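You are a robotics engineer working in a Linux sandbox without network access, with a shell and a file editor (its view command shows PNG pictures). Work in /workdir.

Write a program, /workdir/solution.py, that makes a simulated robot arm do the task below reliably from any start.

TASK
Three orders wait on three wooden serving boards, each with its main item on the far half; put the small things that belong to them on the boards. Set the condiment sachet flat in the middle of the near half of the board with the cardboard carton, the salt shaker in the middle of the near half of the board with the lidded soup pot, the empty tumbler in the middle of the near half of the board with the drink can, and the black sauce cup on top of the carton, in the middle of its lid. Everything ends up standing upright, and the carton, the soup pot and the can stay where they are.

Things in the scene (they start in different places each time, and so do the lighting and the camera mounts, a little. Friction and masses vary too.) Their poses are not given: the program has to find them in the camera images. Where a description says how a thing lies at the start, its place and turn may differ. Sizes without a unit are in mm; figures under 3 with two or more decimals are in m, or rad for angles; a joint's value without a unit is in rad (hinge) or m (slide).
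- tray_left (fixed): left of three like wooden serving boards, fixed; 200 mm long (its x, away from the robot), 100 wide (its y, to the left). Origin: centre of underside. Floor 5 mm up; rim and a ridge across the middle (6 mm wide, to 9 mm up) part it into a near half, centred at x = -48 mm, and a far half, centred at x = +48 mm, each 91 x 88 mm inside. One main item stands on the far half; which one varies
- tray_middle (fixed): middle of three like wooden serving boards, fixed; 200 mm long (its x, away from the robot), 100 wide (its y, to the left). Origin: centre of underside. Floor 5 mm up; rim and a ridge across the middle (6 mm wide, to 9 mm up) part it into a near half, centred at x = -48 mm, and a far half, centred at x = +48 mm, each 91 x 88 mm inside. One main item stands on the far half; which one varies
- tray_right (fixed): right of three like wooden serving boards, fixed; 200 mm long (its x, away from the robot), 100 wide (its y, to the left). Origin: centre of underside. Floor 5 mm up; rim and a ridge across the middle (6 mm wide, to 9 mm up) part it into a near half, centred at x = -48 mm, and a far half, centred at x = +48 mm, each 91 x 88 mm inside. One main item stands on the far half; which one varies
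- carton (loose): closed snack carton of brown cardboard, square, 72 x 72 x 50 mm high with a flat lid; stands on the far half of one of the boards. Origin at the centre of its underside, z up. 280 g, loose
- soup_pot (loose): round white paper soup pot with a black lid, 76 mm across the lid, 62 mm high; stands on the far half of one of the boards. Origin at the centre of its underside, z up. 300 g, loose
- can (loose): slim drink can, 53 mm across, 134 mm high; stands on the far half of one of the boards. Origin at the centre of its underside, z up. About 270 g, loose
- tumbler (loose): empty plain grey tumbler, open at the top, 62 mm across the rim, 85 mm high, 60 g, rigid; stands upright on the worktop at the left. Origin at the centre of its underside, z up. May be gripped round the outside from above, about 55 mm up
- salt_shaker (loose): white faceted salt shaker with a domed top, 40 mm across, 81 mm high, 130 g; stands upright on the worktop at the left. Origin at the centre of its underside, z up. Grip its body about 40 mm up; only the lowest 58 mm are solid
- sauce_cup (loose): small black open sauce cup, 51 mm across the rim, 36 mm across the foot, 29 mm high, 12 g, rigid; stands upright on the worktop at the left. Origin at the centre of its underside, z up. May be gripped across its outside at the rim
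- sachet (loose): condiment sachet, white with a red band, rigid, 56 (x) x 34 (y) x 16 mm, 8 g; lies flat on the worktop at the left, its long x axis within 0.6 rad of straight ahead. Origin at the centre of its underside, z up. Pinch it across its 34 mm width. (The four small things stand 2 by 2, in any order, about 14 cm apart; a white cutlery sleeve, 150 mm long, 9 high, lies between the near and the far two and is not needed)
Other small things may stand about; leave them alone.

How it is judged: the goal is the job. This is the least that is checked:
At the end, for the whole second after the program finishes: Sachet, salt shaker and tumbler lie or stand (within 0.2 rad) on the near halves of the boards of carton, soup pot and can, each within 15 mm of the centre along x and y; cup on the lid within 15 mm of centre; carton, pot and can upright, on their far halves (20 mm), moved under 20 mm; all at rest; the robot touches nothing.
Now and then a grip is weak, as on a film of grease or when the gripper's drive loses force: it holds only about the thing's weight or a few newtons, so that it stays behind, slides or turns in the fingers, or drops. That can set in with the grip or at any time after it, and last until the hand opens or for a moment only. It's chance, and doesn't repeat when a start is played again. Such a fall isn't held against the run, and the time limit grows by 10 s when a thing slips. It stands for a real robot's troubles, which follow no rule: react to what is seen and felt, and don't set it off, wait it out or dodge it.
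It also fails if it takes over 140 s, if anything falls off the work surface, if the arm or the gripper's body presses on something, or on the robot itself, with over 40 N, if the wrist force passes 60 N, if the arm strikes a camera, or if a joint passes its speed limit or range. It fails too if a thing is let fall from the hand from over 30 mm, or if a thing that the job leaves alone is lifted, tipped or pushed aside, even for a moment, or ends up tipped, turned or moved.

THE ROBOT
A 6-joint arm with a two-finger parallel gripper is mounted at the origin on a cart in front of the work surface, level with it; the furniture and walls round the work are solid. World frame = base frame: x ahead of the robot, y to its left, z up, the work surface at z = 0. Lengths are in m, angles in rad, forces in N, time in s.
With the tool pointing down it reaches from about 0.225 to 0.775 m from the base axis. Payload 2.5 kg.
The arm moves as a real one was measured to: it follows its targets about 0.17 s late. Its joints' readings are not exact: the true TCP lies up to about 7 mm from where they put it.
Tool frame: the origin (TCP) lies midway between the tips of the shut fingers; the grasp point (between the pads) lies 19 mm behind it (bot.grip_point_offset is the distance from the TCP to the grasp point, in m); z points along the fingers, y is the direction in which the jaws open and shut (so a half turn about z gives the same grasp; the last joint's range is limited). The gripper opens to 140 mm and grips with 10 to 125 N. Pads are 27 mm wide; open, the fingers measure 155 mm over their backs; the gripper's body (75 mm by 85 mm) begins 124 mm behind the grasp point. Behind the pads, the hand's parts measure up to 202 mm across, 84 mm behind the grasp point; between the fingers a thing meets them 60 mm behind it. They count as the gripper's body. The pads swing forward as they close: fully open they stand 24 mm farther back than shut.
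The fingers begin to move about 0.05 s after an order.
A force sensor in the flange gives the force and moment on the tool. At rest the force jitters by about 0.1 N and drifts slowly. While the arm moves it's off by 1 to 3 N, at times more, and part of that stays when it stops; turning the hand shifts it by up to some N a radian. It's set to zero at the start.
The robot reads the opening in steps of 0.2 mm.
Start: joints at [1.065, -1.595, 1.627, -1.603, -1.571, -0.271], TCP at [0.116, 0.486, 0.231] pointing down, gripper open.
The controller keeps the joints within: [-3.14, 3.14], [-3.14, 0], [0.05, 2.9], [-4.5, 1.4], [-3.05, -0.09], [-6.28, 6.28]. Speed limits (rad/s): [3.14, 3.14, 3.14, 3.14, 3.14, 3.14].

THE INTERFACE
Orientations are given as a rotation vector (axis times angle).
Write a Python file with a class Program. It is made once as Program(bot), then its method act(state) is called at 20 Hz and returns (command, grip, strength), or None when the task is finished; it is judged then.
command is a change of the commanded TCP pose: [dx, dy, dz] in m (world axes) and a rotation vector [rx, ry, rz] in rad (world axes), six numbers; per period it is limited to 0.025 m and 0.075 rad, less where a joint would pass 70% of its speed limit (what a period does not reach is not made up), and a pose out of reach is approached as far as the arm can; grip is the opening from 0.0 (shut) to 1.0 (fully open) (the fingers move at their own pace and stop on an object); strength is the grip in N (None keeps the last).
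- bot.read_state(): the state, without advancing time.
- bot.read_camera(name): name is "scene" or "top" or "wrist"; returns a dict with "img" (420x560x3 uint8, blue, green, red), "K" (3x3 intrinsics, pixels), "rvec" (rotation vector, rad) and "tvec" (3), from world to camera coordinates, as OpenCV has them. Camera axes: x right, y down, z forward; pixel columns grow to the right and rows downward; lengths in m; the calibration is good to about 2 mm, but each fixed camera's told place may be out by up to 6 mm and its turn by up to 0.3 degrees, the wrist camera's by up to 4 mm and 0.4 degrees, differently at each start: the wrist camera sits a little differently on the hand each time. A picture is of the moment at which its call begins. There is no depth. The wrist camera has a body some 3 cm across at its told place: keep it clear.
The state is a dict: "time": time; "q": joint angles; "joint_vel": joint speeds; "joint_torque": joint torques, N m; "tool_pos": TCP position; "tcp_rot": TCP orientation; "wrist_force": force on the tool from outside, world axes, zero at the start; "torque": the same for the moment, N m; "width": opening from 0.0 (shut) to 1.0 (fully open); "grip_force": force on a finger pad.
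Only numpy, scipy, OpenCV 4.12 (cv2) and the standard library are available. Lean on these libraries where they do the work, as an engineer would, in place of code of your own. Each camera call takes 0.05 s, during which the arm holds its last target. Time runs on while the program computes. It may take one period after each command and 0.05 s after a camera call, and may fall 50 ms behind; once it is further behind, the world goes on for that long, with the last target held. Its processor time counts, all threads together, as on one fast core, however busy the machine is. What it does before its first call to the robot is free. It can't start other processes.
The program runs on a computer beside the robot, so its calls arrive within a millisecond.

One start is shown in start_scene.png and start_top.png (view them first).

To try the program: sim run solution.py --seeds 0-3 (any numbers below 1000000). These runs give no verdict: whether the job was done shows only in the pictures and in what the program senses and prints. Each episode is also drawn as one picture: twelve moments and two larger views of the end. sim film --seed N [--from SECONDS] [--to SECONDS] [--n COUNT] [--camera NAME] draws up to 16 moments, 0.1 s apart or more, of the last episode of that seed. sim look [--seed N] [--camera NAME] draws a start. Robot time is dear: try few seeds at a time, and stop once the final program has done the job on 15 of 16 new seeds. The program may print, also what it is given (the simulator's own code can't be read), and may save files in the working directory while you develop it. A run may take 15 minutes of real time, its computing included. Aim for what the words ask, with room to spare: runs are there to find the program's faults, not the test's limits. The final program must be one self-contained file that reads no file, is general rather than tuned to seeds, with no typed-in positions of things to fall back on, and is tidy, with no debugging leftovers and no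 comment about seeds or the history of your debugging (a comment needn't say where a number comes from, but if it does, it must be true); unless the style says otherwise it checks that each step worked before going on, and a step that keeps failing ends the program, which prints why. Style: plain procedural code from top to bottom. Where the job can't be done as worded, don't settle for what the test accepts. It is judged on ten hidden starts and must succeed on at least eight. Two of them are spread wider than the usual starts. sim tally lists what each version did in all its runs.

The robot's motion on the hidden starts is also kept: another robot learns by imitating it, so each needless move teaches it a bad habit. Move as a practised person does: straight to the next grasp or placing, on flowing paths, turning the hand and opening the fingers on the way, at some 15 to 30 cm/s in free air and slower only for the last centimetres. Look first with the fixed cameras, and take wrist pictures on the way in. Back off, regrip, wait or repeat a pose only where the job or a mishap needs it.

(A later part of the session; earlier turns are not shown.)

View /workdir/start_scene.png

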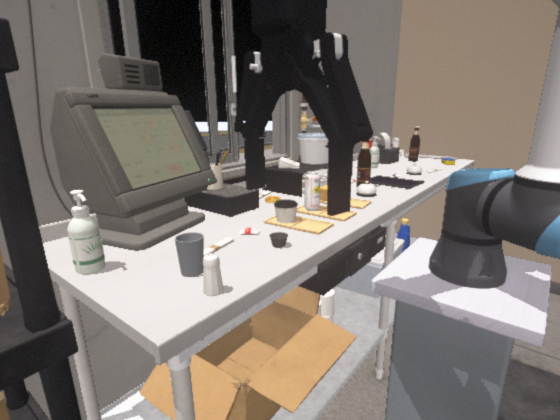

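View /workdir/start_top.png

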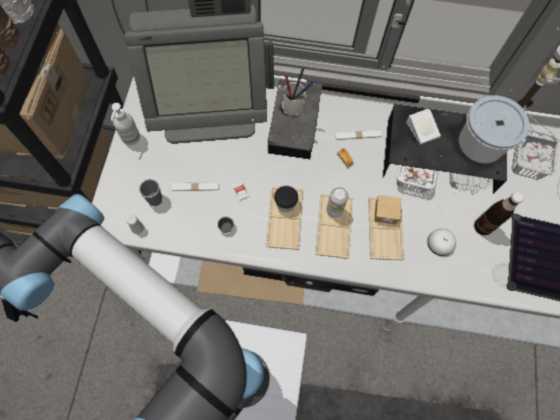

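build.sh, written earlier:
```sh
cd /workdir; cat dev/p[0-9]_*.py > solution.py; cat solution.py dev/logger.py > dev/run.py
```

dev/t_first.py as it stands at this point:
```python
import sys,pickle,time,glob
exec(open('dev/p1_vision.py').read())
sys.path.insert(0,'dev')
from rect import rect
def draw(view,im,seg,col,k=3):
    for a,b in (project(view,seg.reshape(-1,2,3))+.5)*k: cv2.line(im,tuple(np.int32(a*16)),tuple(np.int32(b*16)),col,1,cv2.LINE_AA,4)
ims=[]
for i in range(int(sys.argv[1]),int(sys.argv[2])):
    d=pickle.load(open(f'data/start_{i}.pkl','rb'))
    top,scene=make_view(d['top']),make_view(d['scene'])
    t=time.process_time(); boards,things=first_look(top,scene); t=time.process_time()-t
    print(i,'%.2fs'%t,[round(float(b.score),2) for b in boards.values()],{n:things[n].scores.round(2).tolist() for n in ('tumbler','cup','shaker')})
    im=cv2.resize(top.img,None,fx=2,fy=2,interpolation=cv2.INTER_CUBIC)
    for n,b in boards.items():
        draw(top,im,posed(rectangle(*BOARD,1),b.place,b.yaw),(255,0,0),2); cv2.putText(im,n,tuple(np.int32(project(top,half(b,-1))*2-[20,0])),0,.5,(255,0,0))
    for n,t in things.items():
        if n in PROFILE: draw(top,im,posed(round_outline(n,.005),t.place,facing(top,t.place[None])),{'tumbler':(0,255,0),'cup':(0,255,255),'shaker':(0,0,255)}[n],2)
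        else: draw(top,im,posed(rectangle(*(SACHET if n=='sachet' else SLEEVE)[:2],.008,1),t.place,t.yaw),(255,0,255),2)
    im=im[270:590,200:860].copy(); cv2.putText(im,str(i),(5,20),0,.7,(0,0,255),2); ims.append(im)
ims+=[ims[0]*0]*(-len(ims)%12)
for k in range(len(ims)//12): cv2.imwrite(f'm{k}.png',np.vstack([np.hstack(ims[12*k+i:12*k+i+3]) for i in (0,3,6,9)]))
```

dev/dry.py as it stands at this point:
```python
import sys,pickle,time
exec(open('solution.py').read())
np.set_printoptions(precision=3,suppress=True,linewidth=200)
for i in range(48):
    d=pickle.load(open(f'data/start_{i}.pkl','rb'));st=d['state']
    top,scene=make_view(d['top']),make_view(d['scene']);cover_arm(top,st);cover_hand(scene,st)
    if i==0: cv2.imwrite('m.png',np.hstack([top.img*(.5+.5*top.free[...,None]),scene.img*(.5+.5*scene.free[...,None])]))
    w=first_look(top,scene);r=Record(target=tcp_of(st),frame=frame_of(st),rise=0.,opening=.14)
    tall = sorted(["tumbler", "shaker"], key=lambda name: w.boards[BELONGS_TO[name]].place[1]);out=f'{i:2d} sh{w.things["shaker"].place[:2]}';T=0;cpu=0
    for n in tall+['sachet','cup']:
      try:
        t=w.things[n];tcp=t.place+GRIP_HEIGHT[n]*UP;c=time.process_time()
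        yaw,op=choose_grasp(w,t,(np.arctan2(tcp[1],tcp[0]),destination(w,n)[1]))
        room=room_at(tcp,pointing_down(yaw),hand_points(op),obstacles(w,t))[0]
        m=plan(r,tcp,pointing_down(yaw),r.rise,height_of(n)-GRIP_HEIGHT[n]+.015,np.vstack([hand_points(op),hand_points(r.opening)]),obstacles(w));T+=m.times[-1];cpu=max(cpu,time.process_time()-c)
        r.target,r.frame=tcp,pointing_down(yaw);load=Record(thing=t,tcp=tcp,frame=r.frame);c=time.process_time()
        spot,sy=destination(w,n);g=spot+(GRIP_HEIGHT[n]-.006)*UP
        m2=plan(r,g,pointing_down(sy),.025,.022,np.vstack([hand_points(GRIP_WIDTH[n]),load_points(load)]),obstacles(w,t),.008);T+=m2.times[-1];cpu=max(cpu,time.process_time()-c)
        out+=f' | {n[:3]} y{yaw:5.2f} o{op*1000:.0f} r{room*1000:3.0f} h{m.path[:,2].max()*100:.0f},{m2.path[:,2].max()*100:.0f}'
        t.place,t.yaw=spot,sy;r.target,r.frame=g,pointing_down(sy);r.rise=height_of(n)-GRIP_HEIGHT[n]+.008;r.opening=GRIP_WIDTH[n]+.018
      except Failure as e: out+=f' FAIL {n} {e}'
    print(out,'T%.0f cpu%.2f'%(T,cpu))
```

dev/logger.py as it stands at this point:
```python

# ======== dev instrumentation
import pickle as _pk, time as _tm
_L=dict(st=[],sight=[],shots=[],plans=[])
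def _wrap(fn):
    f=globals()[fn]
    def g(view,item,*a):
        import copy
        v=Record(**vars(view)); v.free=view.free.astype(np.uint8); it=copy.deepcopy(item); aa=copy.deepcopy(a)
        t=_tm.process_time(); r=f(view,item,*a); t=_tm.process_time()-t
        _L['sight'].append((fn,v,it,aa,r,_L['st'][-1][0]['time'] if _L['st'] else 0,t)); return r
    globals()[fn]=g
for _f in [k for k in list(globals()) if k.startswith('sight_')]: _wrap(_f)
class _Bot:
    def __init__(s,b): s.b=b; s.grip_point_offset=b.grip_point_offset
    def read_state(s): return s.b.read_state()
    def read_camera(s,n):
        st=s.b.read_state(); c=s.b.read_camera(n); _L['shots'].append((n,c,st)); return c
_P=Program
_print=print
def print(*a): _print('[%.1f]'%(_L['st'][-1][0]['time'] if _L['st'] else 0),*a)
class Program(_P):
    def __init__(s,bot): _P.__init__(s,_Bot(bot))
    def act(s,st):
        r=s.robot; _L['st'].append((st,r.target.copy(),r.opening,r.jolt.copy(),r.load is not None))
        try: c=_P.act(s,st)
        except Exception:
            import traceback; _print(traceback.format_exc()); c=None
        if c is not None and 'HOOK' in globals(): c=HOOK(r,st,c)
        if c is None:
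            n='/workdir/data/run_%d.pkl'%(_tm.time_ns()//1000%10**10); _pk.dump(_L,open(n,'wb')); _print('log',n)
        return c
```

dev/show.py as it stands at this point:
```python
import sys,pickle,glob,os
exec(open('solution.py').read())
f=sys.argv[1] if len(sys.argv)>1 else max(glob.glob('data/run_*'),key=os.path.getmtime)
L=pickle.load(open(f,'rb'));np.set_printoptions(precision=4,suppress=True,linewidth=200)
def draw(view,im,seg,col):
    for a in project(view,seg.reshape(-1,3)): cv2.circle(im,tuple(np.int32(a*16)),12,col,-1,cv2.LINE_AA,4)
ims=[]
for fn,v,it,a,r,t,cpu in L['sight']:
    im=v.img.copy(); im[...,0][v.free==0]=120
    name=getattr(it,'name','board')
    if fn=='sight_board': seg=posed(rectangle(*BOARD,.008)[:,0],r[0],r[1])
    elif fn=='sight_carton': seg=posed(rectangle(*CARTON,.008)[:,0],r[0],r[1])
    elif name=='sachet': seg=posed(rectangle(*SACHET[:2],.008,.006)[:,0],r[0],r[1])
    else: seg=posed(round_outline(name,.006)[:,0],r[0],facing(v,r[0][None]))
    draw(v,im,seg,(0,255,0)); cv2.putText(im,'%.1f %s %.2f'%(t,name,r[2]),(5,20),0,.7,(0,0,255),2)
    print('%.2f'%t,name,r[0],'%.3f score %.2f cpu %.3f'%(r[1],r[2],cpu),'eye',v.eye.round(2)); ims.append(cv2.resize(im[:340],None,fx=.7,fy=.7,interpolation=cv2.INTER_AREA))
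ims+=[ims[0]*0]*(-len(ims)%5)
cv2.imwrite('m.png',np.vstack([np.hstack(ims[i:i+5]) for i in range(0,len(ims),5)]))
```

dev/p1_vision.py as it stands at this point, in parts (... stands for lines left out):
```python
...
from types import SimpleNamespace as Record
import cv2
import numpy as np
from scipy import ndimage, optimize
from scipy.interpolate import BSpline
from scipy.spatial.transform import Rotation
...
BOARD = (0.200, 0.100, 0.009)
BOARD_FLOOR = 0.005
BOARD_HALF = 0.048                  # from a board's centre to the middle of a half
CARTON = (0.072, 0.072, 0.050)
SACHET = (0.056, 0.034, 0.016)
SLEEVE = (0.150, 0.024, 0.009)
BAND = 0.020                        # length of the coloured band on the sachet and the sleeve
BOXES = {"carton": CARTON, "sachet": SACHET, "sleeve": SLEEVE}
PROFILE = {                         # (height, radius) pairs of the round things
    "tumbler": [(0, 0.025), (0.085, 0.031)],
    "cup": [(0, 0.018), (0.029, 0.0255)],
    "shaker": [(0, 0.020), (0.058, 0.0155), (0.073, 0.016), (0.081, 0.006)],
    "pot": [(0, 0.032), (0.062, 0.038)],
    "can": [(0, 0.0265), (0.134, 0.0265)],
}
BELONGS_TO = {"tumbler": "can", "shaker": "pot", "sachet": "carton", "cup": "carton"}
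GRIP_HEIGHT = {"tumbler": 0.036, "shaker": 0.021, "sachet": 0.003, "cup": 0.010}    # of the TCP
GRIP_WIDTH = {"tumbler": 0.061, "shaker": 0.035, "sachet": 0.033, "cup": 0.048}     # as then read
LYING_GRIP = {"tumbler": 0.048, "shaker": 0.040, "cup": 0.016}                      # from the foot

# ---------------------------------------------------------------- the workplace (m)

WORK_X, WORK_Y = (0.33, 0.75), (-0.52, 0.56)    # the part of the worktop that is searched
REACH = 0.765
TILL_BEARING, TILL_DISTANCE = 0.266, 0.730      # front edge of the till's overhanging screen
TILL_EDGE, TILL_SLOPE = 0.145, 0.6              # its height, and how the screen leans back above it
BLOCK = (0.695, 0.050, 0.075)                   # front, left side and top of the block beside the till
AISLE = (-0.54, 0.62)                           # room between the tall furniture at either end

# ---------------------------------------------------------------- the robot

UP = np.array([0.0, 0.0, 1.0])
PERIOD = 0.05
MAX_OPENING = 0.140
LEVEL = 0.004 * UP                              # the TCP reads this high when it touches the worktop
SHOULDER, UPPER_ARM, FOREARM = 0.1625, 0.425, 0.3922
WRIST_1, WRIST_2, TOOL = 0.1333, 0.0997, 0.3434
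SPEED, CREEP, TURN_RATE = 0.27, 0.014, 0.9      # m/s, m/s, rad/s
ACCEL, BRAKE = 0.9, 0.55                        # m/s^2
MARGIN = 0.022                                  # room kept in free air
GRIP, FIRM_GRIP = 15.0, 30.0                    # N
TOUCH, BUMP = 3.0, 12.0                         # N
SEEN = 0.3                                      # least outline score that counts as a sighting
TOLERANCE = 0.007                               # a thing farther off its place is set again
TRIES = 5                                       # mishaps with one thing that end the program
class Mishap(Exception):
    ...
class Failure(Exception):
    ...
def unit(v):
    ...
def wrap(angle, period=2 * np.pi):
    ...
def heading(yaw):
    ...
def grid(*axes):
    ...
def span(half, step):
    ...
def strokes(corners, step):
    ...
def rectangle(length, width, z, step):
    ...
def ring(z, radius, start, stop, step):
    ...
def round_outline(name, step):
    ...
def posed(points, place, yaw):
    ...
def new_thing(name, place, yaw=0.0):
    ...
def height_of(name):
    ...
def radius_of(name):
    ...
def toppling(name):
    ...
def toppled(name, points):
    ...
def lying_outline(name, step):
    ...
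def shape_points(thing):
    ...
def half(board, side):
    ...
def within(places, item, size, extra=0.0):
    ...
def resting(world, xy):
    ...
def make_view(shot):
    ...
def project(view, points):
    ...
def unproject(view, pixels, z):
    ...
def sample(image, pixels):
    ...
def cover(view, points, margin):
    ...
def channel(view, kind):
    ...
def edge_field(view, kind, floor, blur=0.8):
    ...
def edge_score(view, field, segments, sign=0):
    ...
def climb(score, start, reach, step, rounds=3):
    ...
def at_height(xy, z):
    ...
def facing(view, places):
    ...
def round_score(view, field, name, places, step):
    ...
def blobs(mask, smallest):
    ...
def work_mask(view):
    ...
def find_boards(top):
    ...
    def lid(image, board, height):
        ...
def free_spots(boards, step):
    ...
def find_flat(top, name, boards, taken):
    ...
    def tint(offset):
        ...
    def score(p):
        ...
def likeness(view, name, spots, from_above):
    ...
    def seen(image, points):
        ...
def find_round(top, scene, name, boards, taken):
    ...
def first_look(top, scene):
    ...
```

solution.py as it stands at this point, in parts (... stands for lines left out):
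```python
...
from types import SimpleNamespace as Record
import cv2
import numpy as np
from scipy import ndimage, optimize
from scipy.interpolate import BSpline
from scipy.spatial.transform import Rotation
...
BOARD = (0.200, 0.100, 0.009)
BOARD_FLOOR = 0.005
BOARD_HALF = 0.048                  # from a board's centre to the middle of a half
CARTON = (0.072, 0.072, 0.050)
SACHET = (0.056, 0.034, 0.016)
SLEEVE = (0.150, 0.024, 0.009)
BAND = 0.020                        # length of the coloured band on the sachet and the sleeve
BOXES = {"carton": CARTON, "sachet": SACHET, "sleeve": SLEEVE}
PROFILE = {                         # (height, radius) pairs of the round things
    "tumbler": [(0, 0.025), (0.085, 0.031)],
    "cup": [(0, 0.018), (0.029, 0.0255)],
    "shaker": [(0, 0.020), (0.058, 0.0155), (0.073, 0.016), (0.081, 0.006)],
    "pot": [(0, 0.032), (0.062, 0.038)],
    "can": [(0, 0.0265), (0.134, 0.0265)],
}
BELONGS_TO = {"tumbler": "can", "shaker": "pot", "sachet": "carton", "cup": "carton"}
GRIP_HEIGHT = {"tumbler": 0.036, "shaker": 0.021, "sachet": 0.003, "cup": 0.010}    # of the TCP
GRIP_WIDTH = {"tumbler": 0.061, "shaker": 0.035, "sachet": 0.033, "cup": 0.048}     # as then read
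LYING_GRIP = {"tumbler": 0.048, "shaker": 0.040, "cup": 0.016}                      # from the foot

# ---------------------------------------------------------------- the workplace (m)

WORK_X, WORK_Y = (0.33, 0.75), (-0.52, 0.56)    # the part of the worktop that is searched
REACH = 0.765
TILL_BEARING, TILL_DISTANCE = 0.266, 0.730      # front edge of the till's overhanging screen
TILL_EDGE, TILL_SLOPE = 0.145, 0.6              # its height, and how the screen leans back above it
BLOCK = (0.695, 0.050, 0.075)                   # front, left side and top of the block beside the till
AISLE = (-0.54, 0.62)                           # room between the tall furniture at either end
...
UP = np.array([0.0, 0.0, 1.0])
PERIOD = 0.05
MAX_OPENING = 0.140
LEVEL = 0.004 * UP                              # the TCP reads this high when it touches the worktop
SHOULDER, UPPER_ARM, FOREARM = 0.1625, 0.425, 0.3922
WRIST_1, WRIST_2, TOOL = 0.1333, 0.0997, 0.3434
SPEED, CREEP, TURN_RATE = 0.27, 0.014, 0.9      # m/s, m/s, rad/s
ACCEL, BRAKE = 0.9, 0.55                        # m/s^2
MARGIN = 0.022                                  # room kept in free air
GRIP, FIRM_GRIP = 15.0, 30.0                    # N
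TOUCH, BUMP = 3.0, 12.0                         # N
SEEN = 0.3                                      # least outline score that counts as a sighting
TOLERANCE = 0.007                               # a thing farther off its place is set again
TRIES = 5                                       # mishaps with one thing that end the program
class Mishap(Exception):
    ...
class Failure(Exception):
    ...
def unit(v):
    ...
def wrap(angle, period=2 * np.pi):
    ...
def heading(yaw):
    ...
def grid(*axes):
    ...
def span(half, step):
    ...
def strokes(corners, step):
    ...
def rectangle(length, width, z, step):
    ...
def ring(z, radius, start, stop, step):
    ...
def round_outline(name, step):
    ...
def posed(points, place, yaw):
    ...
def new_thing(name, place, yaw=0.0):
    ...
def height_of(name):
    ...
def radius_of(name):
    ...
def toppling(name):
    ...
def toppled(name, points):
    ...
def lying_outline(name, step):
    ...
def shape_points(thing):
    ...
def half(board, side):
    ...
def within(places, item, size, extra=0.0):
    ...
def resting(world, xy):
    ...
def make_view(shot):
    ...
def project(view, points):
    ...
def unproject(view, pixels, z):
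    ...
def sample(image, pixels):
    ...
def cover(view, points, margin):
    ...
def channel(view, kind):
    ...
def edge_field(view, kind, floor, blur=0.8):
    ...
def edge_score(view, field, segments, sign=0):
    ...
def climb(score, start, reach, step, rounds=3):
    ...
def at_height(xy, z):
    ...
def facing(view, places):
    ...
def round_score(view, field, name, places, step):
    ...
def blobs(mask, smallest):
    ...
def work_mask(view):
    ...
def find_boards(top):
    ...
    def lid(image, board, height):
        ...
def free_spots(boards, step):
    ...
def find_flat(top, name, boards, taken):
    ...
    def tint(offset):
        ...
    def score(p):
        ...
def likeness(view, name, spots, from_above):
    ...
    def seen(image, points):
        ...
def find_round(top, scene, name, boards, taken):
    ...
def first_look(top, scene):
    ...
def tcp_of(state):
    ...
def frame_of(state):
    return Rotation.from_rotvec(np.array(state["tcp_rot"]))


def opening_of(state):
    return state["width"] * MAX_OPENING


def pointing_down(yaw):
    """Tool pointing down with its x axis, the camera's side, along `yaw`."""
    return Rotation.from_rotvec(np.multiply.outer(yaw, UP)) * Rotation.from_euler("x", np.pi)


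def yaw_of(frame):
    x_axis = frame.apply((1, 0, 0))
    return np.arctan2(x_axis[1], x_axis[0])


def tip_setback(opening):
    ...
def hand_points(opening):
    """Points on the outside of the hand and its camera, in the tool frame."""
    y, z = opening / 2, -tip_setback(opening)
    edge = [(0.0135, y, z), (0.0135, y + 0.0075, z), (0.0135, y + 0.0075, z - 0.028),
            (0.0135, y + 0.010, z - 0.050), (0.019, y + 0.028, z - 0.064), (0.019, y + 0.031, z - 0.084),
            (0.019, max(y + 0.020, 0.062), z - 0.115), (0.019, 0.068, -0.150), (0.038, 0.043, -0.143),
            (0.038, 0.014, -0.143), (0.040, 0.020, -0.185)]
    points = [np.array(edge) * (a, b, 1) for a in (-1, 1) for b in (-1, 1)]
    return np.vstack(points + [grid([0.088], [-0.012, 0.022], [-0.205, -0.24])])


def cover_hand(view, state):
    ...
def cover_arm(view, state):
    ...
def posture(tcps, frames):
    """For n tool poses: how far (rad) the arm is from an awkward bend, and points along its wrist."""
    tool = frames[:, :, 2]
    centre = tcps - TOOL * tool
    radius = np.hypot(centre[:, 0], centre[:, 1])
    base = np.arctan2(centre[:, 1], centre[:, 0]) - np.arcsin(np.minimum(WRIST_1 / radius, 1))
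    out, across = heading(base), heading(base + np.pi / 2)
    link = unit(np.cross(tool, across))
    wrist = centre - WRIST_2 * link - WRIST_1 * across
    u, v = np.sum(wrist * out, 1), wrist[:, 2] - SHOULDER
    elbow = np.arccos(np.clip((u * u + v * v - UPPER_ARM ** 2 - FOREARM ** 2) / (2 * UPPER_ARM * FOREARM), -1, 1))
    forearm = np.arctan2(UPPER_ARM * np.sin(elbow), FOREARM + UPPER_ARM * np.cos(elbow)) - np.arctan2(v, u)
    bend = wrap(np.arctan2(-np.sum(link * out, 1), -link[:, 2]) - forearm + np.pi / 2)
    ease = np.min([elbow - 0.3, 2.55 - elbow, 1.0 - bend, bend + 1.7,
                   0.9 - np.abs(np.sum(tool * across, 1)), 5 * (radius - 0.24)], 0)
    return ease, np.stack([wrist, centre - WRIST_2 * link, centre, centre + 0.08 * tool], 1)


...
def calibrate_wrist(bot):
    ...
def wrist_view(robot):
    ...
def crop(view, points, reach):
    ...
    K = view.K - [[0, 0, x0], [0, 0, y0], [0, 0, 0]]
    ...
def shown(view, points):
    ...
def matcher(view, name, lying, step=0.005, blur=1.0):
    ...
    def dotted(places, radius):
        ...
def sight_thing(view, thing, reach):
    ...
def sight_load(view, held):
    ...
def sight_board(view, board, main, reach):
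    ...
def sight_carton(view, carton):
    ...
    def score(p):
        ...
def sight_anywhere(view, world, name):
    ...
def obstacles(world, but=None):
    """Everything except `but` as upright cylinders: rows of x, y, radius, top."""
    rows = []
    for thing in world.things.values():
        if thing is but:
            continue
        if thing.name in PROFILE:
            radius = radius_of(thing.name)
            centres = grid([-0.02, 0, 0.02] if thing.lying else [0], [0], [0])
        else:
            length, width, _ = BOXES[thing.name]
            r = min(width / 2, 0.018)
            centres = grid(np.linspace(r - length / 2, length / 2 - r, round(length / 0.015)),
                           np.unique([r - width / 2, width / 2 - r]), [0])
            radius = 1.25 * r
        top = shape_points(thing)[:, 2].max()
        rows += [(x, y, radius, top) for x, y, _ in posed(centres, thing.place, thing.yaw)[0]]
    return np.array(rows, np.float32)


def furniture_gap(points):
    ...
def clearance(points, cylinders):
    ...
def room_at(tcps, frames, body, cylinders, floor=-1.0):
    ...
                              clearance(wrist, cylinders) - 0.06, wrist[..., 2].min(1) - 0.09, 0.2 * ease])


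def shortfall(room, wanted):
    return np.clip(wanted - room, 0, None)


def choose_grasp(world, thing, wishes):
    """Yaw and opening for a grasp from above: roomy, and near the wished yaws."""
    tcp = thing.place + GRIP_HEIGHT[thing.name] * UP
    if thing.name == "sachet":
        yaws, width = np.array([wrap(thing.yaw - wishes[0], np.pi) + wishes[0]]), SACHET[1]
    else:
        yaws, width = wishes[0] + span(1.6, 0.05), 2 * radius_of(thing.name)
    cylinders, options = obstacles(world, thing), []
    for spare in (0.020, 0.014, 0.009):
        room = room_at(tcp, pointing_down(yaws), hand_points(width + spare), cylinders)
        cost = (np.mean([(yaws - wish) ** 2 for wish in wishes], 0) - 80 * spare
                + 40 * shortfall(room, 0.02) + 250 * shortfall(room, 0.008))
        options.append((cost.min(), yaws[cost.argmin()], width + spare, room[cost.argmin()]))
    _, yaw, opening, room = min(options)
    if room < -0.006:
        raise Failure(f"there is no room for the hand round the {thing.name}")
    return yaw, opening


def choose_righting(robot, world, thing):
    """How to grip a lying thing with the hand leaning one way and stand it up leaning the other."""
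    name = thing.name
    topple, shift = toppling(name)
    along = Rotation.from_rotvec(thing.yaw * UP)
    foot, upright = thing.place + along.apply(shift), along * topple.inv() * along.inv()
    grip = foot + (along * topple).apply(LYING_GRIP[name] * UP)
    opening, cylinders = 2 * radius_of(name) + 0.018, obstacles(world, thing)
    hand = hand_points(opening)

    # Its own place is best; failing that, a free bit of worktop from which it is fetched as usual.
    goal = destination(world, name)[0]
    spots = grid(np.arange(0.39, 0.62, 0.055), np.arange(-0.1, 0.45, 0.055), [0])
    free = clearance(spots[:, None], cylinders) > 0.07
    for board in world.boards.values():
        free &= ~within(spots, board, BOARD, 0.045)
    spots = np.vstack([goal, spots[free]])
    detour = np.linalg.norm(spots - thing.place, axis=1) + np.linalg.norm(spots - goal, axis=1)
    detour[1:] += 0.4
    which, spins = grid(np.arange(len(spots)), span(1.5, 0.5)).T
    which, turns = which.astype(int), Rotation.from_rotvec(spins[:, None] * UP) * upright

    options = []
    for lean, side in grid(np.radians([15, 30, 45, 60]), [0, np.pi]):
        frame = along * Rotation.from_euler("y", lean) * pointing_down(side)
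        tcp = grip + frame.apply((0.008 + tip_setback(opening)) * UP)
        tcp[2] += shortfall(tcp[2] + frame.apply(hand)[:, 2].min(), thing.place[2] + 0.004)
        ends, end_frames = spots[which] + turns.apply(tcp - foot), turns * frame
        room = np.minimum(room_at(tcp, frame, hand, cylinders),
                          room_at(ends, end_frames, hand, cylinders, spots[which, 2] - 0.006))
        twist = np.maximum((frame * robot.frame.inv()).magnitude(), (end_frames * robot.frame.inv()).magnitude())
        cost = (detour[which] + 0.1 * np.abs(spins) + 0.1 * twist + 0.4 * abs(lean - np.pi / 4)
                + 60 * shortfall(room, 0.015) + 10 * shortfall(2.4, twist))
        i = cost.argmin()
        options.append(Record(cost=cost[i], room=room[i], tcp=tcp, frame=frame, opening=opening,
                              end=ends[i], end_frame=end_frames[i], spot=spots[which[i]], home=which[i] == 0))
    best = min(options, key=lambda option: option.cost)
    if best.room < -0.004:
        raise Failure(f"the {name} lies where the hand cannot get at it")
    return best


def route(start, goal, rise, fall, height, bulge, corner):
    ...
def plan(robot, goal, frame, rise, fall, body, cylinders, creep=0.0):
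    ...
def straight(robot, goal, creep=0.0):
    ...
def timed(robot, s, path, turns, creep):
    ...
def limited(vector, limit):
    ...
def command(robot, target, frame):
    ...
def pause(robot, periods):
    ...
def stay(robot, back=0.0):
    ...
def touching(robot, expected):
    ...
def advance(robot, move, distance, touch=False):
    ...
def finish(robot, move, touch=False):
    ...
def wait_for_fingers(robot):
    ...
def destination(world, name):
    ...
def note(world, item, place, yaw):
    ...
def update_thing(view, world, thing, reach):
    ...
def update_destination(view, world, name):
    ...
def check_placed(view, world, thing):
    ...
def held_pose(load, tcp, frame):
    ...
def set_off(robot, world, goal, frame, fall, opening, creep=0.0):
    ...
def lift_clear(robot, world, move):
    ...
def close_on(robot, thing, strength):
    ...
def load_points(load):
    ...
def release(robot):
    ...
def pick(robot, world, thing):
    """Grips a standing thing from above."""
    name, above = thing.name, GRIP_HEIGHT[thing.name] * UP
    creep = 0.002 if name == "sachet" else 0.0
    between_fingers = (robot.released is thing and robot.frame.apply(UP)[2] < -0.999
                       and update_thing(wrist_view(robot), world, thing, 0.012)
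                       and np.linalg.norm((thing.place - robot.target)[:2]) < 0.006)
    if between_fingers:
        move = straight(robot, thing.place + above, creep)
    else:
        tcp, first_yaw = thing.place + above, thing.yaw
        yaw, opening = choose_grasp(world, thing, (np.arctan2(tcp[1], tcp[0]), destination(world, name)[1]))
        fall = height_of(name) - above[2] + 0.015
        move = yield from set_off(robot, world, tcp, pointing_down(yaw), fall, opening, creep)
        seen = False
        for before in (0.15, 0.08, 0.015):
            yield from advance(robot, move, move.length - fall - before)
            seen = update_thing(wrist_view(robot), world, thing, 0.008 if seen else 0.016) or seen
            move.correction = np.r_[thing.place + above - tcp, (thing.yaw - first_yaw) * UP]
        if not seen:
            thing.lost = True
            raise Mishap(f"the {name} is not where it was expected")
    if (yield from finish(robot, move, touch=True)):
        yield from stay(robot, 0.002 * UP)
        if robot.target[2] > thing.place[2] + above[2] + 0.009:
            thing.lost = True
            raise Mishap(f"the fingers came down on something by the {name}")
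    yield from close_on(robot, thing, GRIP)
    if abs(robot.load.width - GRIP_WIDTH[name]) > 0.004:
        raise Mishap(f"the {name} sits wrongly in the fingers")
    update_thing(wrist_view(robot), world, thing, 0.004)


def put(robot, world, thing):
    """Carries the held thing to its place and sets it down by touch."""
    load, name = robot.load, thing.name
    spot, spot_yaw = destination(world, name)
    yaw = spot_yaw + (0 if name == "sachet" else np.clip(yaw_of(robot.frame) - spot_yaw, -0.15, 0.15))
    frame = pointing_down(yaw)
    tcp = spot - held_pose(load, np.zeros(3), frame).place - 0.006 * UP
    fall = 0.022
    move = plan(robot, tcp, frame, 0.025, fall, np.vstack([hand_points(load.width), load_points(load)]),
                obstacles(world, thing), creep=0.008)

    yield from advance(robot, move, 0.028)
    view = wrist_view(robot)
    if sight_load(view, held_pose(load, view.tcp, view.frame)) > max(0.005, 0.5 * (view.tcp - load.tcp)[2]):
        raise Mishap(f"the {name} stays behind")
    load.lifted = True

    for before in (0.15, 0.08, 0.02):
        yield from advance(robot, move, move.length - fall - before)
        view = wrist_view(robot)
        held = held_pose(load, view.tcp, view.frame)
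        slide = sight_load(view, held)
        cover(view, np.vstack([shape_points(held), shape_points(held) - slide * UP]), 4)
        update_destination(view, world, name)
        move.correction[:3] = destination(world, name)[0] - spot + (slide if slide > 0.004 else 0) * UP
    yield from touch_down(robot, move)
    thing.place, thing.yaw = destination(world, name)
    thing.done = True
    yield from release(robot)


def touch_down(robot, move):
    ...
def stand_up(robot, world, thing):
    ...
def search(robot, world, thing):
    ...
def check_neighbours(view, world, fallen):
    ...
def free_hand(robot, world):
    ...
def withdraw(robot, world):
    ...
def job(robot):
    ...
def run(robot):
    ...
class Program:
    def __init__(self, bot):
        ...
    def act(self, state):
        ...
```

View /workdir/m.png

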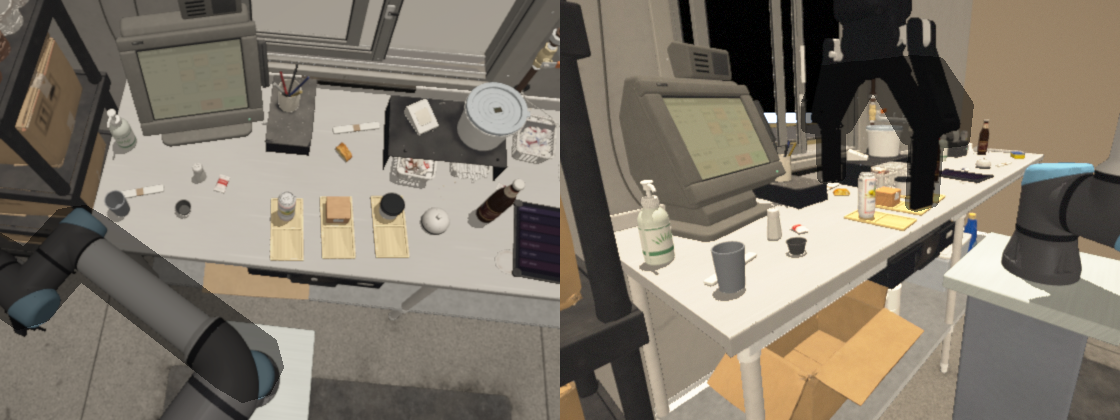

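```bash
cd /workdir; python3 - <<'E'
import pickle
exec(open('solution.py').read())
d=pickle.load(open('data/start_1.pkl','rb'));T,Sc=make_view(d['top']),make_view(d['scene'])
def tri(obs):
    A=np.zeros((3,3));b=np.zeros(3)
    for v,p in obs:
        d=unit(unproject(v,np.array(p),0)-v.eye);M=np.eye(3)-np.outer(d,d);A+=M;b+=M@v.eye
    return np.linalg.solve(A,b)
for a,b in (((617,190),(1484,88)),((205,227),(1155,88)),((258,498),(1328,418)),((635,465),(1608,342)),((638,510),(1640,377)),((210,192),(1150,36)),((90,466),(1090,432))):
    p=tri([(T,(a[0]/4+99.6,a[1]/4-.4)),(Sc,((b[0]-960)/4+29.6,b[1]/4+79.6))]);print(p.round(3),round(p@heading(.266),3))
E
python3 - <<'E'
import re
def sub(f,a,b):
    s=open(f).read(); assert a in s,(f,a); open(f,'w').write(s.replace(a,b))
def between(f,a,b,new):
    s=open(f).read(); i=s.index(a); j=s.index(b,i); open(f,'w').write(s[:i]+new+s[j:])
P1,P2,P3,P4=['/workdir/dev/'+n for n in ('p1_vision.py','p2_wrist.py','p3_motion.py','p4_job.py')]
sub(P1,'''GRIP_WIDTH =''','''PINCH_HEIGHT = {"tumbler": 0.075, "shaker": 0.025, "sachet": 0.008, "cup": 0.026}   # where the pads bear
GRIP_WIDTH =''')
between(P2,'def pointing_down','def yaw_of','''def pointing_down(yaw, lean=0.0):
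    """Tool pointing down with its x axis, the camera's side, along `yaw`; the hand leans that way by `lean`."""
    return Rotation.from_rotvec(np.multiply.outer(yaw, UP)) * Rotation.from_euler("xy", [np.pi, lean])


''')
sub(P2,"edge = [(0.0135, y, z), (0.0135, y + 0.0075, z), ","edge = [(0.0135, y, z), (0.0135, y + 0.0075, z), (0.004, y + 0.0075, z), ")
sub(P2,"2.55 - elbow","2.75 - elbow"); sub(P2,"5 * (radius - 0.24)","5 * (radius - 0.23)")
between(P3,'def choose_grasp','def choose_righting','''def grasp_offset(name, frames):
    """From a standing thing's place to the TCP that grips it with the hand turned so."""
    offset = PINCH_HEIGHT[name] * UP + frames.apply((PINCH_HEIGHT[name] - GRIP_HEIGHT[name]) * UP)
    pad_corner = offset[..., 2] - 0.0135 * np.abs(frames.apply((1, 0, 0))[..., 2])
    return offset + shortfall(pad_corner, 0.002)[..., None] * UP


def choose_grasp(world, thing, wishes):
    """A grasp from above with room for the hand: upright and near the wished yaws if that can be."""
    if thing.name == "sachet":
        width, slides = SACHET[1], np.array([0, -0.007, 0.007])
        yaws = np.full(3, wrap(thing.yaw - wishes[0], np.pi) + wishes[0])
    else:
        width, yaws = 2 * radius_of(thing.name), wishes[0] + span(1.6, 0.1)
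        slides = np.zeros(len(yaws))
    cylinders, options = obstacles(world, thing), []
    for lean, spare in grid([0, -0.14, -0.28, 0.2], [0.020, 0.012]):
        frames = pointing_down(yaws, lean)
        offsets = grasp_offset(thing.name, frames) + slides[:, None] * heading(yaws)
        room = room_at(thing.place + offsets, frames, hand_points(width + spare), cylinders)
        cost = (np.mean([(yaws - wish) ** 2 for wish in wishes], 0) + 1.5 * abs(lean) + 30 * np.abs(slides)
                - 70 * spare + 40 * shortfall(room, 0.02) + 150 * shortfall(room, 0.01))
        i = cost.argmin()
        options.append(Record(cost=cost[i], room=room[i], offset=offsets[i], frame=frames[i], opening=width + spare))
    best = min(options, key=lambda option: option.cost)
    if best.room < -0.006:
        raise Failure(f"there is no room for the hand round the {thing.name}")
    return best


''')
sub(P3,"radius = 1.25 * r","radius = 1.3 * r")
between(P4,'''    name, above = thing.name''','''    yield from close_on(robot, thing, GRIP)''','''    name = thing.name
    creep = 0.002 if name == "sachet" else 0.0
    between_fingers = (robot.released is thing and robot.frame.apply(UP)[2] < -0.94
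                       and update_thing(wrist_view(robot), world, thing, 0.012))
    offset = grasp_offset(name, robot.frame)
    if between_fingers and np.linalg.norm((thing.place + offset - robot.target)[:2]) < 0.006:
        move = straight(robot, thing.place + offset, creep)
    else:
        place, yaw = thing.place, thing.yaw
        grasp = choose_grasp(world, thing, (np.arctan2(place[1], place[0]), destination(world, name)[1]))
        offset = grasp.offset
        fall = height_of(name) - offset[2] + 0.015
        move = yield from set_off(robot, world, place + offset, grasp.frame, fall, grasp.opening, creep)
        seen = False
        for before in (0.15, 0.08, 0.015):
            yield from advance(robot, move, move.length - fall - before)
            seen = update_thing(wrist_view(robot), world, thing, 0.008 if seen else 0.016) or seen
            move.correction = np.r_[thing.place - place, (thing.yaw - yaw) * UP]
        if not seen:
            thing.lost = True
            raise Mishap(f"the {name} is not where it was expected")
    if (yield from finish(robot, move, touch=True)):
        yield from stay(robot, 0.002 * UP)
        if robot.target[2] > thing.place[2] + offset[2] + 0.009:
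            thing.lost = True
            raise Mishap(f"the fingers came down on something by the {name}")
''')
between(P4,'''    yaw = spot_yaw + (0 if''','''    tcp = spot - held''','''    turn = spot_yaw - yaw_of(load.frame)
    if name != "sachet":
        turn -= np.clip(turn, -0.15, 0.15)
    frame = Rotation.from_rotvec(turn * UP) * load.frame
''')
D='/workdir/dev/dry.py'
between(D,"        yaw,op=","        out+=",'''        G=choose_grasp(w,t,(np.arctan2(tcp[1],tcp[0]),destination(w,n)[1]));tcp=t.place+G.offset;op=G.opening;room=G.room;yaw=yaw_of(G.frame);lean=np.arcsin(G.frame.apply((1,0,0))[2])
        m=plan(r,tcp,G.frame,r.rise,height_of(n)-GRIP_HEIGHT[n]+.015,np.vstack([hand_points(op),hand_points(r.opening)]),obstacles(w));T+=m.times[-1];cpu=max(cpu,time.process_time()-c)
        r.target,r.frame=tcp,G.frame;load=Record(thing=t,tcp=tcp,frame=r.frame);c=time.process_time()
        spot,sy=destination(w,n);F=Rotation.from_rotvec((sy-yaw)*UP)*G.frame;g=spot-held_pose(load,np.zeros(3),F).place-.006*UP
        m2=plan(r,g,F,.025,.022,np.vstack([hand_points(GRIP_WIDTH[n]),load_points(load)]),obstacles(w,t),.008);T+=m2.times[-1];cpu=max(cpu,time.process_time()-c)
        r2=room_at(g,F,hand_points(GRIP_WIDTH[n]+.018),obstacles(w,t))[0]
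''')
sub(D,"g,pointing_down(sy);","g,F;");sub(D,"r{room*1000:3.0f}","l{lean*10:.0f} r{room*1000:3.0f},{r2*1000:3.0f}");sub(D,' sh{w.things["shaker"].place[:2]}','')
E
sh dev/build.sh; python3 dev/dry.py
```

```text
[0.855 0.122 0.354] 0.857
[0.781 0.392 0.357] 0.857
[0.687 0.371 0.167] 0.761
[0.762 0.1   0.162] 0.761
[0.737 0.094 0.136] 0.736
[0.789 0.385 0.386] 0.862
[0.688 0.497 0.184] 0.794
 0 | sha y 0.51 o60 l0 r 20, 49 h23,7 | tum y 0.42 o82 l0 r 34, 39 h13,9 | sac y-0.22 o54 l0 r 81, 42 h11,13 | cup y 0.34 o71 l0 r 64,  8 h12,11 T26 cpu0.06
 1 | tum y 0.28 o82 l1 r 21, 48 h23,14 | sha y 0.20 o60 l0 r 18, 49 h13,7 | sac y-0.24 o54 l0 r 32, 42 h11,13 | cup y 0.11 o71 l0 r 19,  8 h12,11 T23 cpu0.06
 2 | sha y 0.21 o60 l0 r 33, 49 h23,7 | tum y 0.33 o82 l0 r 41, 39 h13,9 | sac y 0.27 o54 l0 r 45, 42 h11,6 | cup y 0.15 o71 l1 r 29,  6 h7,11 T23 cpu0.02
 3 | sha y-0.07 o60 l0 r 19, 49 h23,7 | tum y 0.26 o82 l0 r 16, 39 h13,9 | sac y 0.51 o54 l0 r 50, 42 h12,13 | cup y 0.37 o71 l0 r 85,  8 h12,14 T23 cpu0.05
 4 | sha y 0.35 o60 l0 r 55, 49 h23,7 | tum y 0.46 o82 l0 r 19, 39 h18,9 | sac y 0.50 o54 l0 r 51, 42 h11,13 | cup y 0.08 o71 l0 r 38,  8 h7,11 T22 cpu0.05
 5 | tum y 0.09 o82 l-0 r 34, 39 h23,14 | sha y 0.03 o60 l0 r 58, 49 h13,7 | sac y-0.30 o54 l0 r 40, 42 h11,6 | cup y 0.33 o71 l-0 r 56,  8 h7,14 T27 cpu0.04
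 6 | sha y-0.39 o60 l-2 r 20, 44 h23,8 | tum y 0.35 o82 l-0 r 51, 39 h13,9 | sac y-0.01 o54 l0 r 21, 42 h11,6 | cup y 0.28 o71 l0 r 65,  8 h7,11 T22 cpu0.02
 7 | tum y 0.28 o82 l0 r 27, 39 h23,9 | sha y 0.06 o60 l0 r 59, 49 h13,10 | sac y 0.32 o54 l0 r 55, 42 h11,6 | cup y 0.26 o71 l0 r 41,  8 h7,11 T23 cpu0.03
 8 | tum y 0.14 o82 l0 r 34, 39 h23,9 | sha y 0.52 o60 l0 r 21, 49 h13,7 | sac y 0.48 o54 l-0 r 89, 42 h11,6 | cup y 0.19 o71 l0 r 63,  8 h7,11 T22 cpu0.02
 9 | tum y 0.30 o82 l1 r 17, 48 h23,14 | sha y 0.38 o60 l0 r 22, 49 h13,7 | sac y-0.10 o54 l0 r 16, 42 h11,6 | cup y 0.45 o71 l0 r 56,  8 h7,11 T23 cpu0.04
10 | tum y 0.09 o82 l0 r 33, 39 h23,9 | sha y 0.17 o60 l-0 r 21, 49 h13,7 | sac y 0.55 o54 l0 r 39, 42 h11,13 | cup y 0.24 o71 l0 r 37,  8 h12,14 T25 cpu0.07
11 | sha y 0.21 o60 l0 r 75, 49 h23,7 | tum y 0.35 o82 l-0 r 75, 39 h13,9 | sac y-0.30 o54 l3 r 20, 38 h11,6 | cup y 0.21 o71 l0 r111,  8 h7,11 T24 cpu0.02
12 | sha y 0.28 o60 l-0 r 59, 49 h23,7 | tum y 0.23 o82 l0 r 83, 39 h13,9 | sac y-0.30 o54 l0 r 50, 42 h12,6 | cup y 0.17 o71 l0 r 56,  8 h7,14 T25 cpu0.04
13 | tum y 0.17 o82 l-0 r 46, 39 h23,9 | sha y 0.06 o60 l1 r 22, 49 h13,8 | sac y 0.47 o54 l0 r 32, 42 h11,13 | cup y 0.20 o71 l-0 r 39,  8 h12,11 T23 cpu0.05
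14 | tum y 0.18 o82 l0 r 29, 39 h23,9 | sha y 0.27 o60 l-0 r 29, 49 h13,7 | sac y-0.34 o54 l0 r 70, 42 h11,6 | cup y 0.40 o71 l0 r 58,  8 h7,11 T25 cpu0.02
15 | tum y 0.13 o82 l-0 r 62, 39 h23,9 | sha y 0.22 o60 l0 r 31, 49 h13,7 | sac y-0.27 o54 l0 r 65, 42 h11,6 | cup y 0.23 o71 l0 r 35,  8 h7,11 T20 cpu0.02
16 | tum y 0.15 o82 l0 r 28, 39 h23,9 | sha y 0.34 o60 l-0 r 42, 49 h13,7 | sac y 0.04 o54 l0 r 25, 42 h11,13 | cup y-0.71 o71 l-0 r 19,  8 h12,14 T26 cpu0.05
17 | sha y 0.34 o60 l-0 r 42, 49 h23,7 | tum y 0.21 o82 l0 r 52, 39 h13,11 | sac y-0.07 o54 l0 r 74, 42 h11,6 | cup y 0.25 o71 l0 r 33,  8 h7,11 T22 cpu0.02
18 | tum y 0.14 o82 l-0 r 56, 39 h23,9 | sha y 0.31 o60 l0 r 22, 49 h13,7 | sac y-0.38 o54 l0 r 29, 42 h11,13 | cup y 1.07 o71 l0 r 16,  8 h7,14 T26 cpu0.05
19 | tum y 0.16 o82 l0 r 34, 39 h23,14 | sha y-0.55 o60 l0 r 19, 49 h13,7 | sac y 0.26 o54 l0 r 70, 42 h11,6 | cup y 0.28 o71 l1 r 18,  6 h12,14 T23 cpu0.05
20 | tum y 0.35 o82 l0 r 34, 39 h23,9 | sha y 0.29 o60 l0 r 29, 49 h13,7 | sac y-0.12 o54 l0 r 32, 42 h11,13 | cup y 0.27 o71 l1 r 37,  6 h10,11 T25 cpu0.04
21 | sha y-0.11 o60 l0 r 19, 49 h23,7 | tum y 0.29 o82 l0 r 26, 39 h13,9 | sac y-0.77 o54 l0 r 59, 42 h12,13 | cup y 0.33 o71 l-0 r 60,  8 h12,14 T25 cpu0.07
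22 | sha y 0.25 o60 l0 r 84, 49 h23,7 | tum y 0.43 o82 l0 r 34, 39 h13,9 | sac y 0.03 o54 l0 r 21, 42 h11,13 | cup y 0.17 o71 l0 r 51,  8 h10,11 T26 cpu0.08
23 | sha y 0.30 o60 l0 r 41, 49 h23,7 | tum y 0.35 o82 l0 r 34, 39 h13,9 | sac y-0.70 o54 l3 r 12, 41 h11,6 | cup y 0.17 o71 l0 r 49,  8 h7,11 T22 cpu0.02
24 | tum y 0.39 o82 l0 r 66, 39 h23,9 | sha y 0.23 o60 l-0 r 59, 49 h13,7 | sac y-0.63 o54 l-0 r 19, 42 h11,13 | cup y 0.42 o71 l0 r 56,  8 h12,14 T27 cpu0.08
25 | sha y 0.36 o60 l0 r 23, 49 h23,10 | tum y 0.30 o82 l0 r 38, 39 h13,9 | sac y-0.84 o54 l0 r 10, 35 h11,6 | cup y 0.28 o71 l-0 r 29,  8 h7,11 T22 cpu0.03
26 | sha y 0.39 o60 l0 r 71, 49 h23,7 | tum y 0.13 o82 l0 r 20, 39 h13,9 | sac y-0.81 o54 l-0 r 37, 42 h11,13 | cup y 0.23 o71 l0 r 44,  8 h7,11 T22 cpu0.07
27 | sha y 0.50 o60 l0 r 77, 49 h23,7 | tum y 0.10 o82 l0 r 34, 39 h13,9 | sac y-0.38 o54 l0 r 33, 42 h11,6 | cup y 0.36 o71 l0 r 70,  8 h12,14 T25 cpu0.07
28 | sha y 0.51 o60 l-0 r 20, 49 h23,7 | tum y 0.13 o82 l0 r 97, 39 h13,9 | sac y-0.60 o54 l0 r 23, 42 h12,13 | cup y 0.40 o71 l-0 r 88,  8 h12,14 T24 cpu0.07
29 | sha y 0.26 o60 l0 r 39, 49 h23,7 | tum y 0.37 o82 l0 r 34, 39 h13,9 | sac y-0.19 o54 l-0 r 35, 42 h11,6 | cup y 0.33 o71 l0 r 41,  8 h12,14 T23 cpu0.05
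30 | sha y 0.38 o60 l0 r 73, 49 h23,7 | tum y 0.36 o82 l-0 r 34, 39 h13,9 | sac y 0.46 o54 l-0 r 25, 42 h11,13 | cup y 0.28 o71 l0 r 75,  8 h7,14 T25 cpu0.08
31 | sha y 0.12 o60 l0 r 19, 49 h23,7 | tum y 0.29 o82 l0 r 72, 39 h13,9 | sac y 0.20 o54 l-0 r 79, 42 h11,6 | cup y 0.21 o71 l-0 r 42,  8 h7,11 T22 cpu0.03
32 | tum y 0.22 o82 l-0 r 47, 39 h23,9 | sha y 0.08 o60 l-0 r 23, 49 h13,8 | sac y-0.12 o54 l0 r 42, 42 h11,13 | cup y 0.37 o71 l0 r 77,  8 h12,14 T25 cpu0.07
33 | tum y 0.18 o82 l-0 r 34, 39 h23,11 | sha y 0.15 o60 l0 r114, 49 h13,7 | sac y 0.20 o54 l1 r 19, 41 h11,6 | cup y 0.25 o71 l0 r 51,  8 h7,11 T22 cpu0.03
34 | sha y 0.22 o60 l0 r 20, 49 h23,7 | tum y 0.41 o82 l0 r 59, 39 h13,9 | sac y 0.43 o54 l0 r 14, 48 h11,13 | cup y 0.25 o71 l1 r 24,  6 h10,19 T24 cpu0.07
35 | tum y 0.38 o82 l0 r 42, 39 h23,9 | sha y 0.47 o60 l0 r 48, 49 h13,7 | sac y 0.20 o54 l-0 r 37, 42 h11,13 | cup y 0.29 o71 l0 r102,  8 h12,14 T24 cpu0.05
36 | tum y 0.05 o82 l-0 r 13, 39 h23,9 | sha y 0.34 o60 l0 r 25, 49 h13,7 | sac y-0.71 o54 l0 r 16, 42 h11,6 | cup y 0.25 o71 l0 r 78,  8 h7,11 T22 cpu0.03
37 | sha y 0.43 o60 l-0 r 38, 49 h23,7 | tum y 0.38 o82 l-0 r 67, 39 h13,9 | sac y 0.24 o54 l0 r 15, 35 h11,13 | cup y 0.19 o71 l-0 r 89,  8 h12,14 T26 cpu0.07
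38 | sha y 0.17 o60 l-0 r 21, 49 h23,7 | tum y 0.14 o82 l0 r 36, 39 h13,9 | sac y 0.29 o54 l0 r 70, 42 h12,13 | cup y 0.32 o71 l0 r 78,  8 h7,14 T25 cpu0.06
39 | sha y 0.29 o60 l-0 r 31, 49 h23,7 | tum y 0.17 o82 l0 r 34, 39 h13,9 | sac y-0.27 o54 l0 r 38, 42 h11,6 | cup y 0.29 o71 l1 r  9,  6 h7,11 T21 cpu0.03
40 | sha y 0.30 o60 l0 r 34, 49 h23,10 | tum y 0.24 o82 l0 r 44, 39 h13,9 | sac y 0.11 o54 l0 r 86, 42 h11,6 | cup y-0.03 o71 l0 r 17,  8 h7,11 T21 cpu0.03
41 | sha y 0.73 o60 l0 r 22, 49 h23,7 | tum y 0.39 o82 l-0 r 49, 39 h13,9 | sac y-0.05 o54 l0 r 36, 42 h11,13 | cup y 0.32 o71 l0 r 86,  8 h12,14 T25 cpu0.06
42 | tum y 0.47 o82 l-0 r 48, 39 h23,9 | sha y 0.10 o60 l0 r 20, 49 h13,7 | sac y-0.28 o54 l0 r 18, 42 h11,13 | cup y 0.45 o71 l0 r 81,  8 h12,14 T24 cpu0.07
43 | sha y 0.22 o60 l0 r 20, 49 h23,7 | tum y 0.15 o82 l-0 r 34, 39 h13,9 | sac y-0.08 o54 l0 r 10, 48 h11,13 | cup y 0.34 o71 l-0 r 56,  8 h12,14 T25 cpu0.08
44 | sha y 0.30 o60 l0 r 56, 49 h23,7 | tum y 0.33 o82 l-0 r 52, 39 h13,9 | sac y 0.67 o54 l0 r 63, 42 h11,13 | cup y 0.50 o71 l0 r 49,  8 h12,11 T26 cpu0.08
45 | sha y 0.12 o60 l0 r 20, 49 h23,7 | tum y 0.20 o82 l0 r 27, 39 h13,9 | sac y-0.65 o54 l0 r 15, 35 h11,6 | cup y 0.36 o71 l0 r 36,  8 h7,14 T24 cpu0.05
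46 | tum y 0.39 o82 l-0 r 36, 39 h23,9 | sha y 0.96 o60 l0 r 12, 49 h13,8 | sac y-0.54 o54 l3 r 21, 41 h11,13 | cup y 0.14 o71 l0 r 58,  8 h12,11 T25 cpu0.07
47 | tum y 0.24 o82 l0 r 26, 39 h23,11 | sha y 0.25 o60 l0 r 26, 49 h13,7 | sac y 0.48 o54 l-0 r 38, 42 h11,6 | cup y 0.22 o71 l-0 r 29,  8 h7,14 T21 cpu0.04
[ WARN:0@0.327] global loadsave.cpp:1063 imwrite_ Unsupported depth image for selected encoder is fallbacked to CV_8U.
```

```bash
cd /workdir; sed -i 's/TILL_EDGE, TILL_SLOPE = 0.145, 0.6 /TILL_EDGE, TILL_SLOPE = 0.145, 0.55/' dev/p1_vision.py
python3 - <<'E'
s=open('/workdir/dev/logger.py').read()
s=s.replace("_P=Program","""_cp=check_placed
def check_placed(view,world,thing):
    r=_cp(view,world,thing); _L.setdefault('chk',[]).append('%s %.1fmm'%(thing.name,1000*np.linalg.norm(thing.place-destination(world,thing.name)[0]))); _L['world']=world; return r
_sa=sight_anywhere
_P=Program""")
s=s.replace("_print('log',n)","_print('log',n,_L.get('chk'),'minscore',{k:round(min(float(x[4][2]) for x in _L['sight'] if x[0]=='sight_thing' and x[2].name==k and x[4][2]>0),2) for k in {x[2].name for x in _L['sight'] if x[0]=='sight_thing' and x[4][2]>0}},'slide',[int(round(x[4]*1000)) for x in _L['sight'] if x[0]=='sight_load'],'mingrip %.1f'%min([x[0]['grip_force'] for x in _L['st'] if x[4]] or [0]))")
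s=s.replace("        _L['sight'].append(","        if fn=='sight_anywhere' or not _L.get('in'): _L['sight'].append(").replace("t=_tm.process_time(); r=f(view,item,*a);","was=_L.get('in'); _L['in']=was or fn=='sight_anywhere'; t=_tm.process_time(); r=f(view,item,*a); _L['in']=was; r0=r; r=copy.deepcopy(r);").replace("0,t)); return r","0,t))\n        return r0")
open('/workdir/dev/logger.py','w').write(s)
s=open('/workdir/dev/show.py').read()
s=s.replace("    name=getattr(it,'name','board')\n","""    if t<float(os.environ.get('T0',0)) or t>float(os.environ.get('T1',999)): continue
    if fn=='sight_load': r=(it.place-r*UP,it.yaw,r*1000)
    if fn=='sight_anywhere':
        if r[0] is None: it=new_thing(a[0],(0,0,0));r=(it.place,0,0)
        else: it=r[0]; r=(it.place,it.yaw,r[1])
    name=getattr(it,'name','board')
""").replace("    else: seg=","    elif it.lying: seg=posed(lying_outline(name,.005)[:,0],r[0],r[1])\n    else: seg=").replace("(t,name,r[2])","(t,name+' '+fn[6:9],r[2])").replace("%t,name,","%t,fn,name,")
open('/workdir/dev/show.py','w').write(s)
E
sh dev/build.sh; mkdir -p data/old; mv data/run_* data/old; time sim run dev/run.py --seeds 0,5,19,33
```

```text
seed 0: ran (27.31 s, 0.41 s of it while the program computed)
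  peaks (forces smoothed over 0.04 s; joint_speed as a share of its limit): {'wrist_N': 21.9, 'joint_speed': 0.36}
  printed:
    [26.0] Done: all four things were seen standing in their places.
    log /workdir/data/run_8134302121.pkl ['tumbler 6.7mm', 'shaker 0.8mm', 'sachet 0.6mm', 'cup 0.3mm'] minscore {'sachet': 0.38, 'tumbler': 0.24, 'cup': 0.32, 'shaker': 0.43} slide [0, 0, 0, 0, 1, 1, 8, 8, 0, 0, 0, 0, 0, 0, 0, 0] mingrip 14.0
seed 5: ran (33.39 s, 0.49 s of it while the program computed)
  peaks (forces smoothed over 0.04 s; joint_speed as a share of its limit): {'wrist_N': 35.88, 'joint_speed': 0.29}
  printed:
    [10.6] Mishap: the grip on the shaker gives way.
    [25.8] Mishap: the grip on the cup gives way.
    [32.1] Done: all four things were seen standing in their places.
    log /workdir/data/run_8168155220.pkl ['tumbler 0.3mm', 'shaker 1.2mm', 'sachet 0.5mm', 'cup 0.5mm'] minscore {'cup': 0.37, 'sachet': 0.37, 'shaker': 0.39, 'tumbler': 0.28} slide [0, 0, 0, 0, 0, -1, 0, 3, 0, 0, 0, 0, 1, 0, 1, 1] mingrip 0.4
seed 19: ran (28.06 s, 0.51 s of it while the program computed)
  peaks (forces smoothed over 0.04 s; joint_speed as a share of its limit): {'wrist_N': 16.19, 'joint_speed': 0.48}
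  printed:
    [21.1] Mishap: the grip on the cup gives way.
    [26.8] Done: all four things were seen standing in their places.
    log /workdir/data/run_8160585649.pkl ['tumbler 1.6mm', 'shaker 0.9mm', 'sachet 0.9mm', 'cup 0.5mm'] minscore {'tumbler': 0.28, 'sachet': 0.42, 'shaker': 0.25, 'cup': 0.42} slide [0, 0, 0, 0, 0, 1, 0, 2, 0, 0, 0, 0, 1, 0, 1, 1] mingrip 4.4
seed 33: ran (25.87 s, 0.47 s of it while the program computed)
  peaks (forces smoothed over 0.04 s; joint_speed as a share of its limit): {'wrist_N': 22.04, 'joint_speed': 0.27}
  printed:
    [24.6] Done: all four things were seen standing in their places.
    log /workdir/data/run_8158721216.pkl ['tumbler 0.8mm', 'shaker 1.1mm', 'sachet 0.3mm', 'cup 0.9mm'] minscore {'shaker': 0.42, 'sachet': 0.54, 'tumbler': 0.29, 'cup': 0.36} slide [0, 0, 0, 0, 1, 1, 1, 1, 0, 0, 0, 0, 1, 0, 1, 1] mingrip 14.7
seed 0 drawn, picture: /workdir/pics/film_60_0.png
seed 5 drawn, picture: /workdir/pics/film_60_5.png
seed 19 drawn, picture: /workdir/pics/film_60_19.png
seed 33 drawn, picture: /workdir/pics/film_60_33.png
4 run

real	1m46.435s
user	0m0.034s
sys	0m0.011s
```

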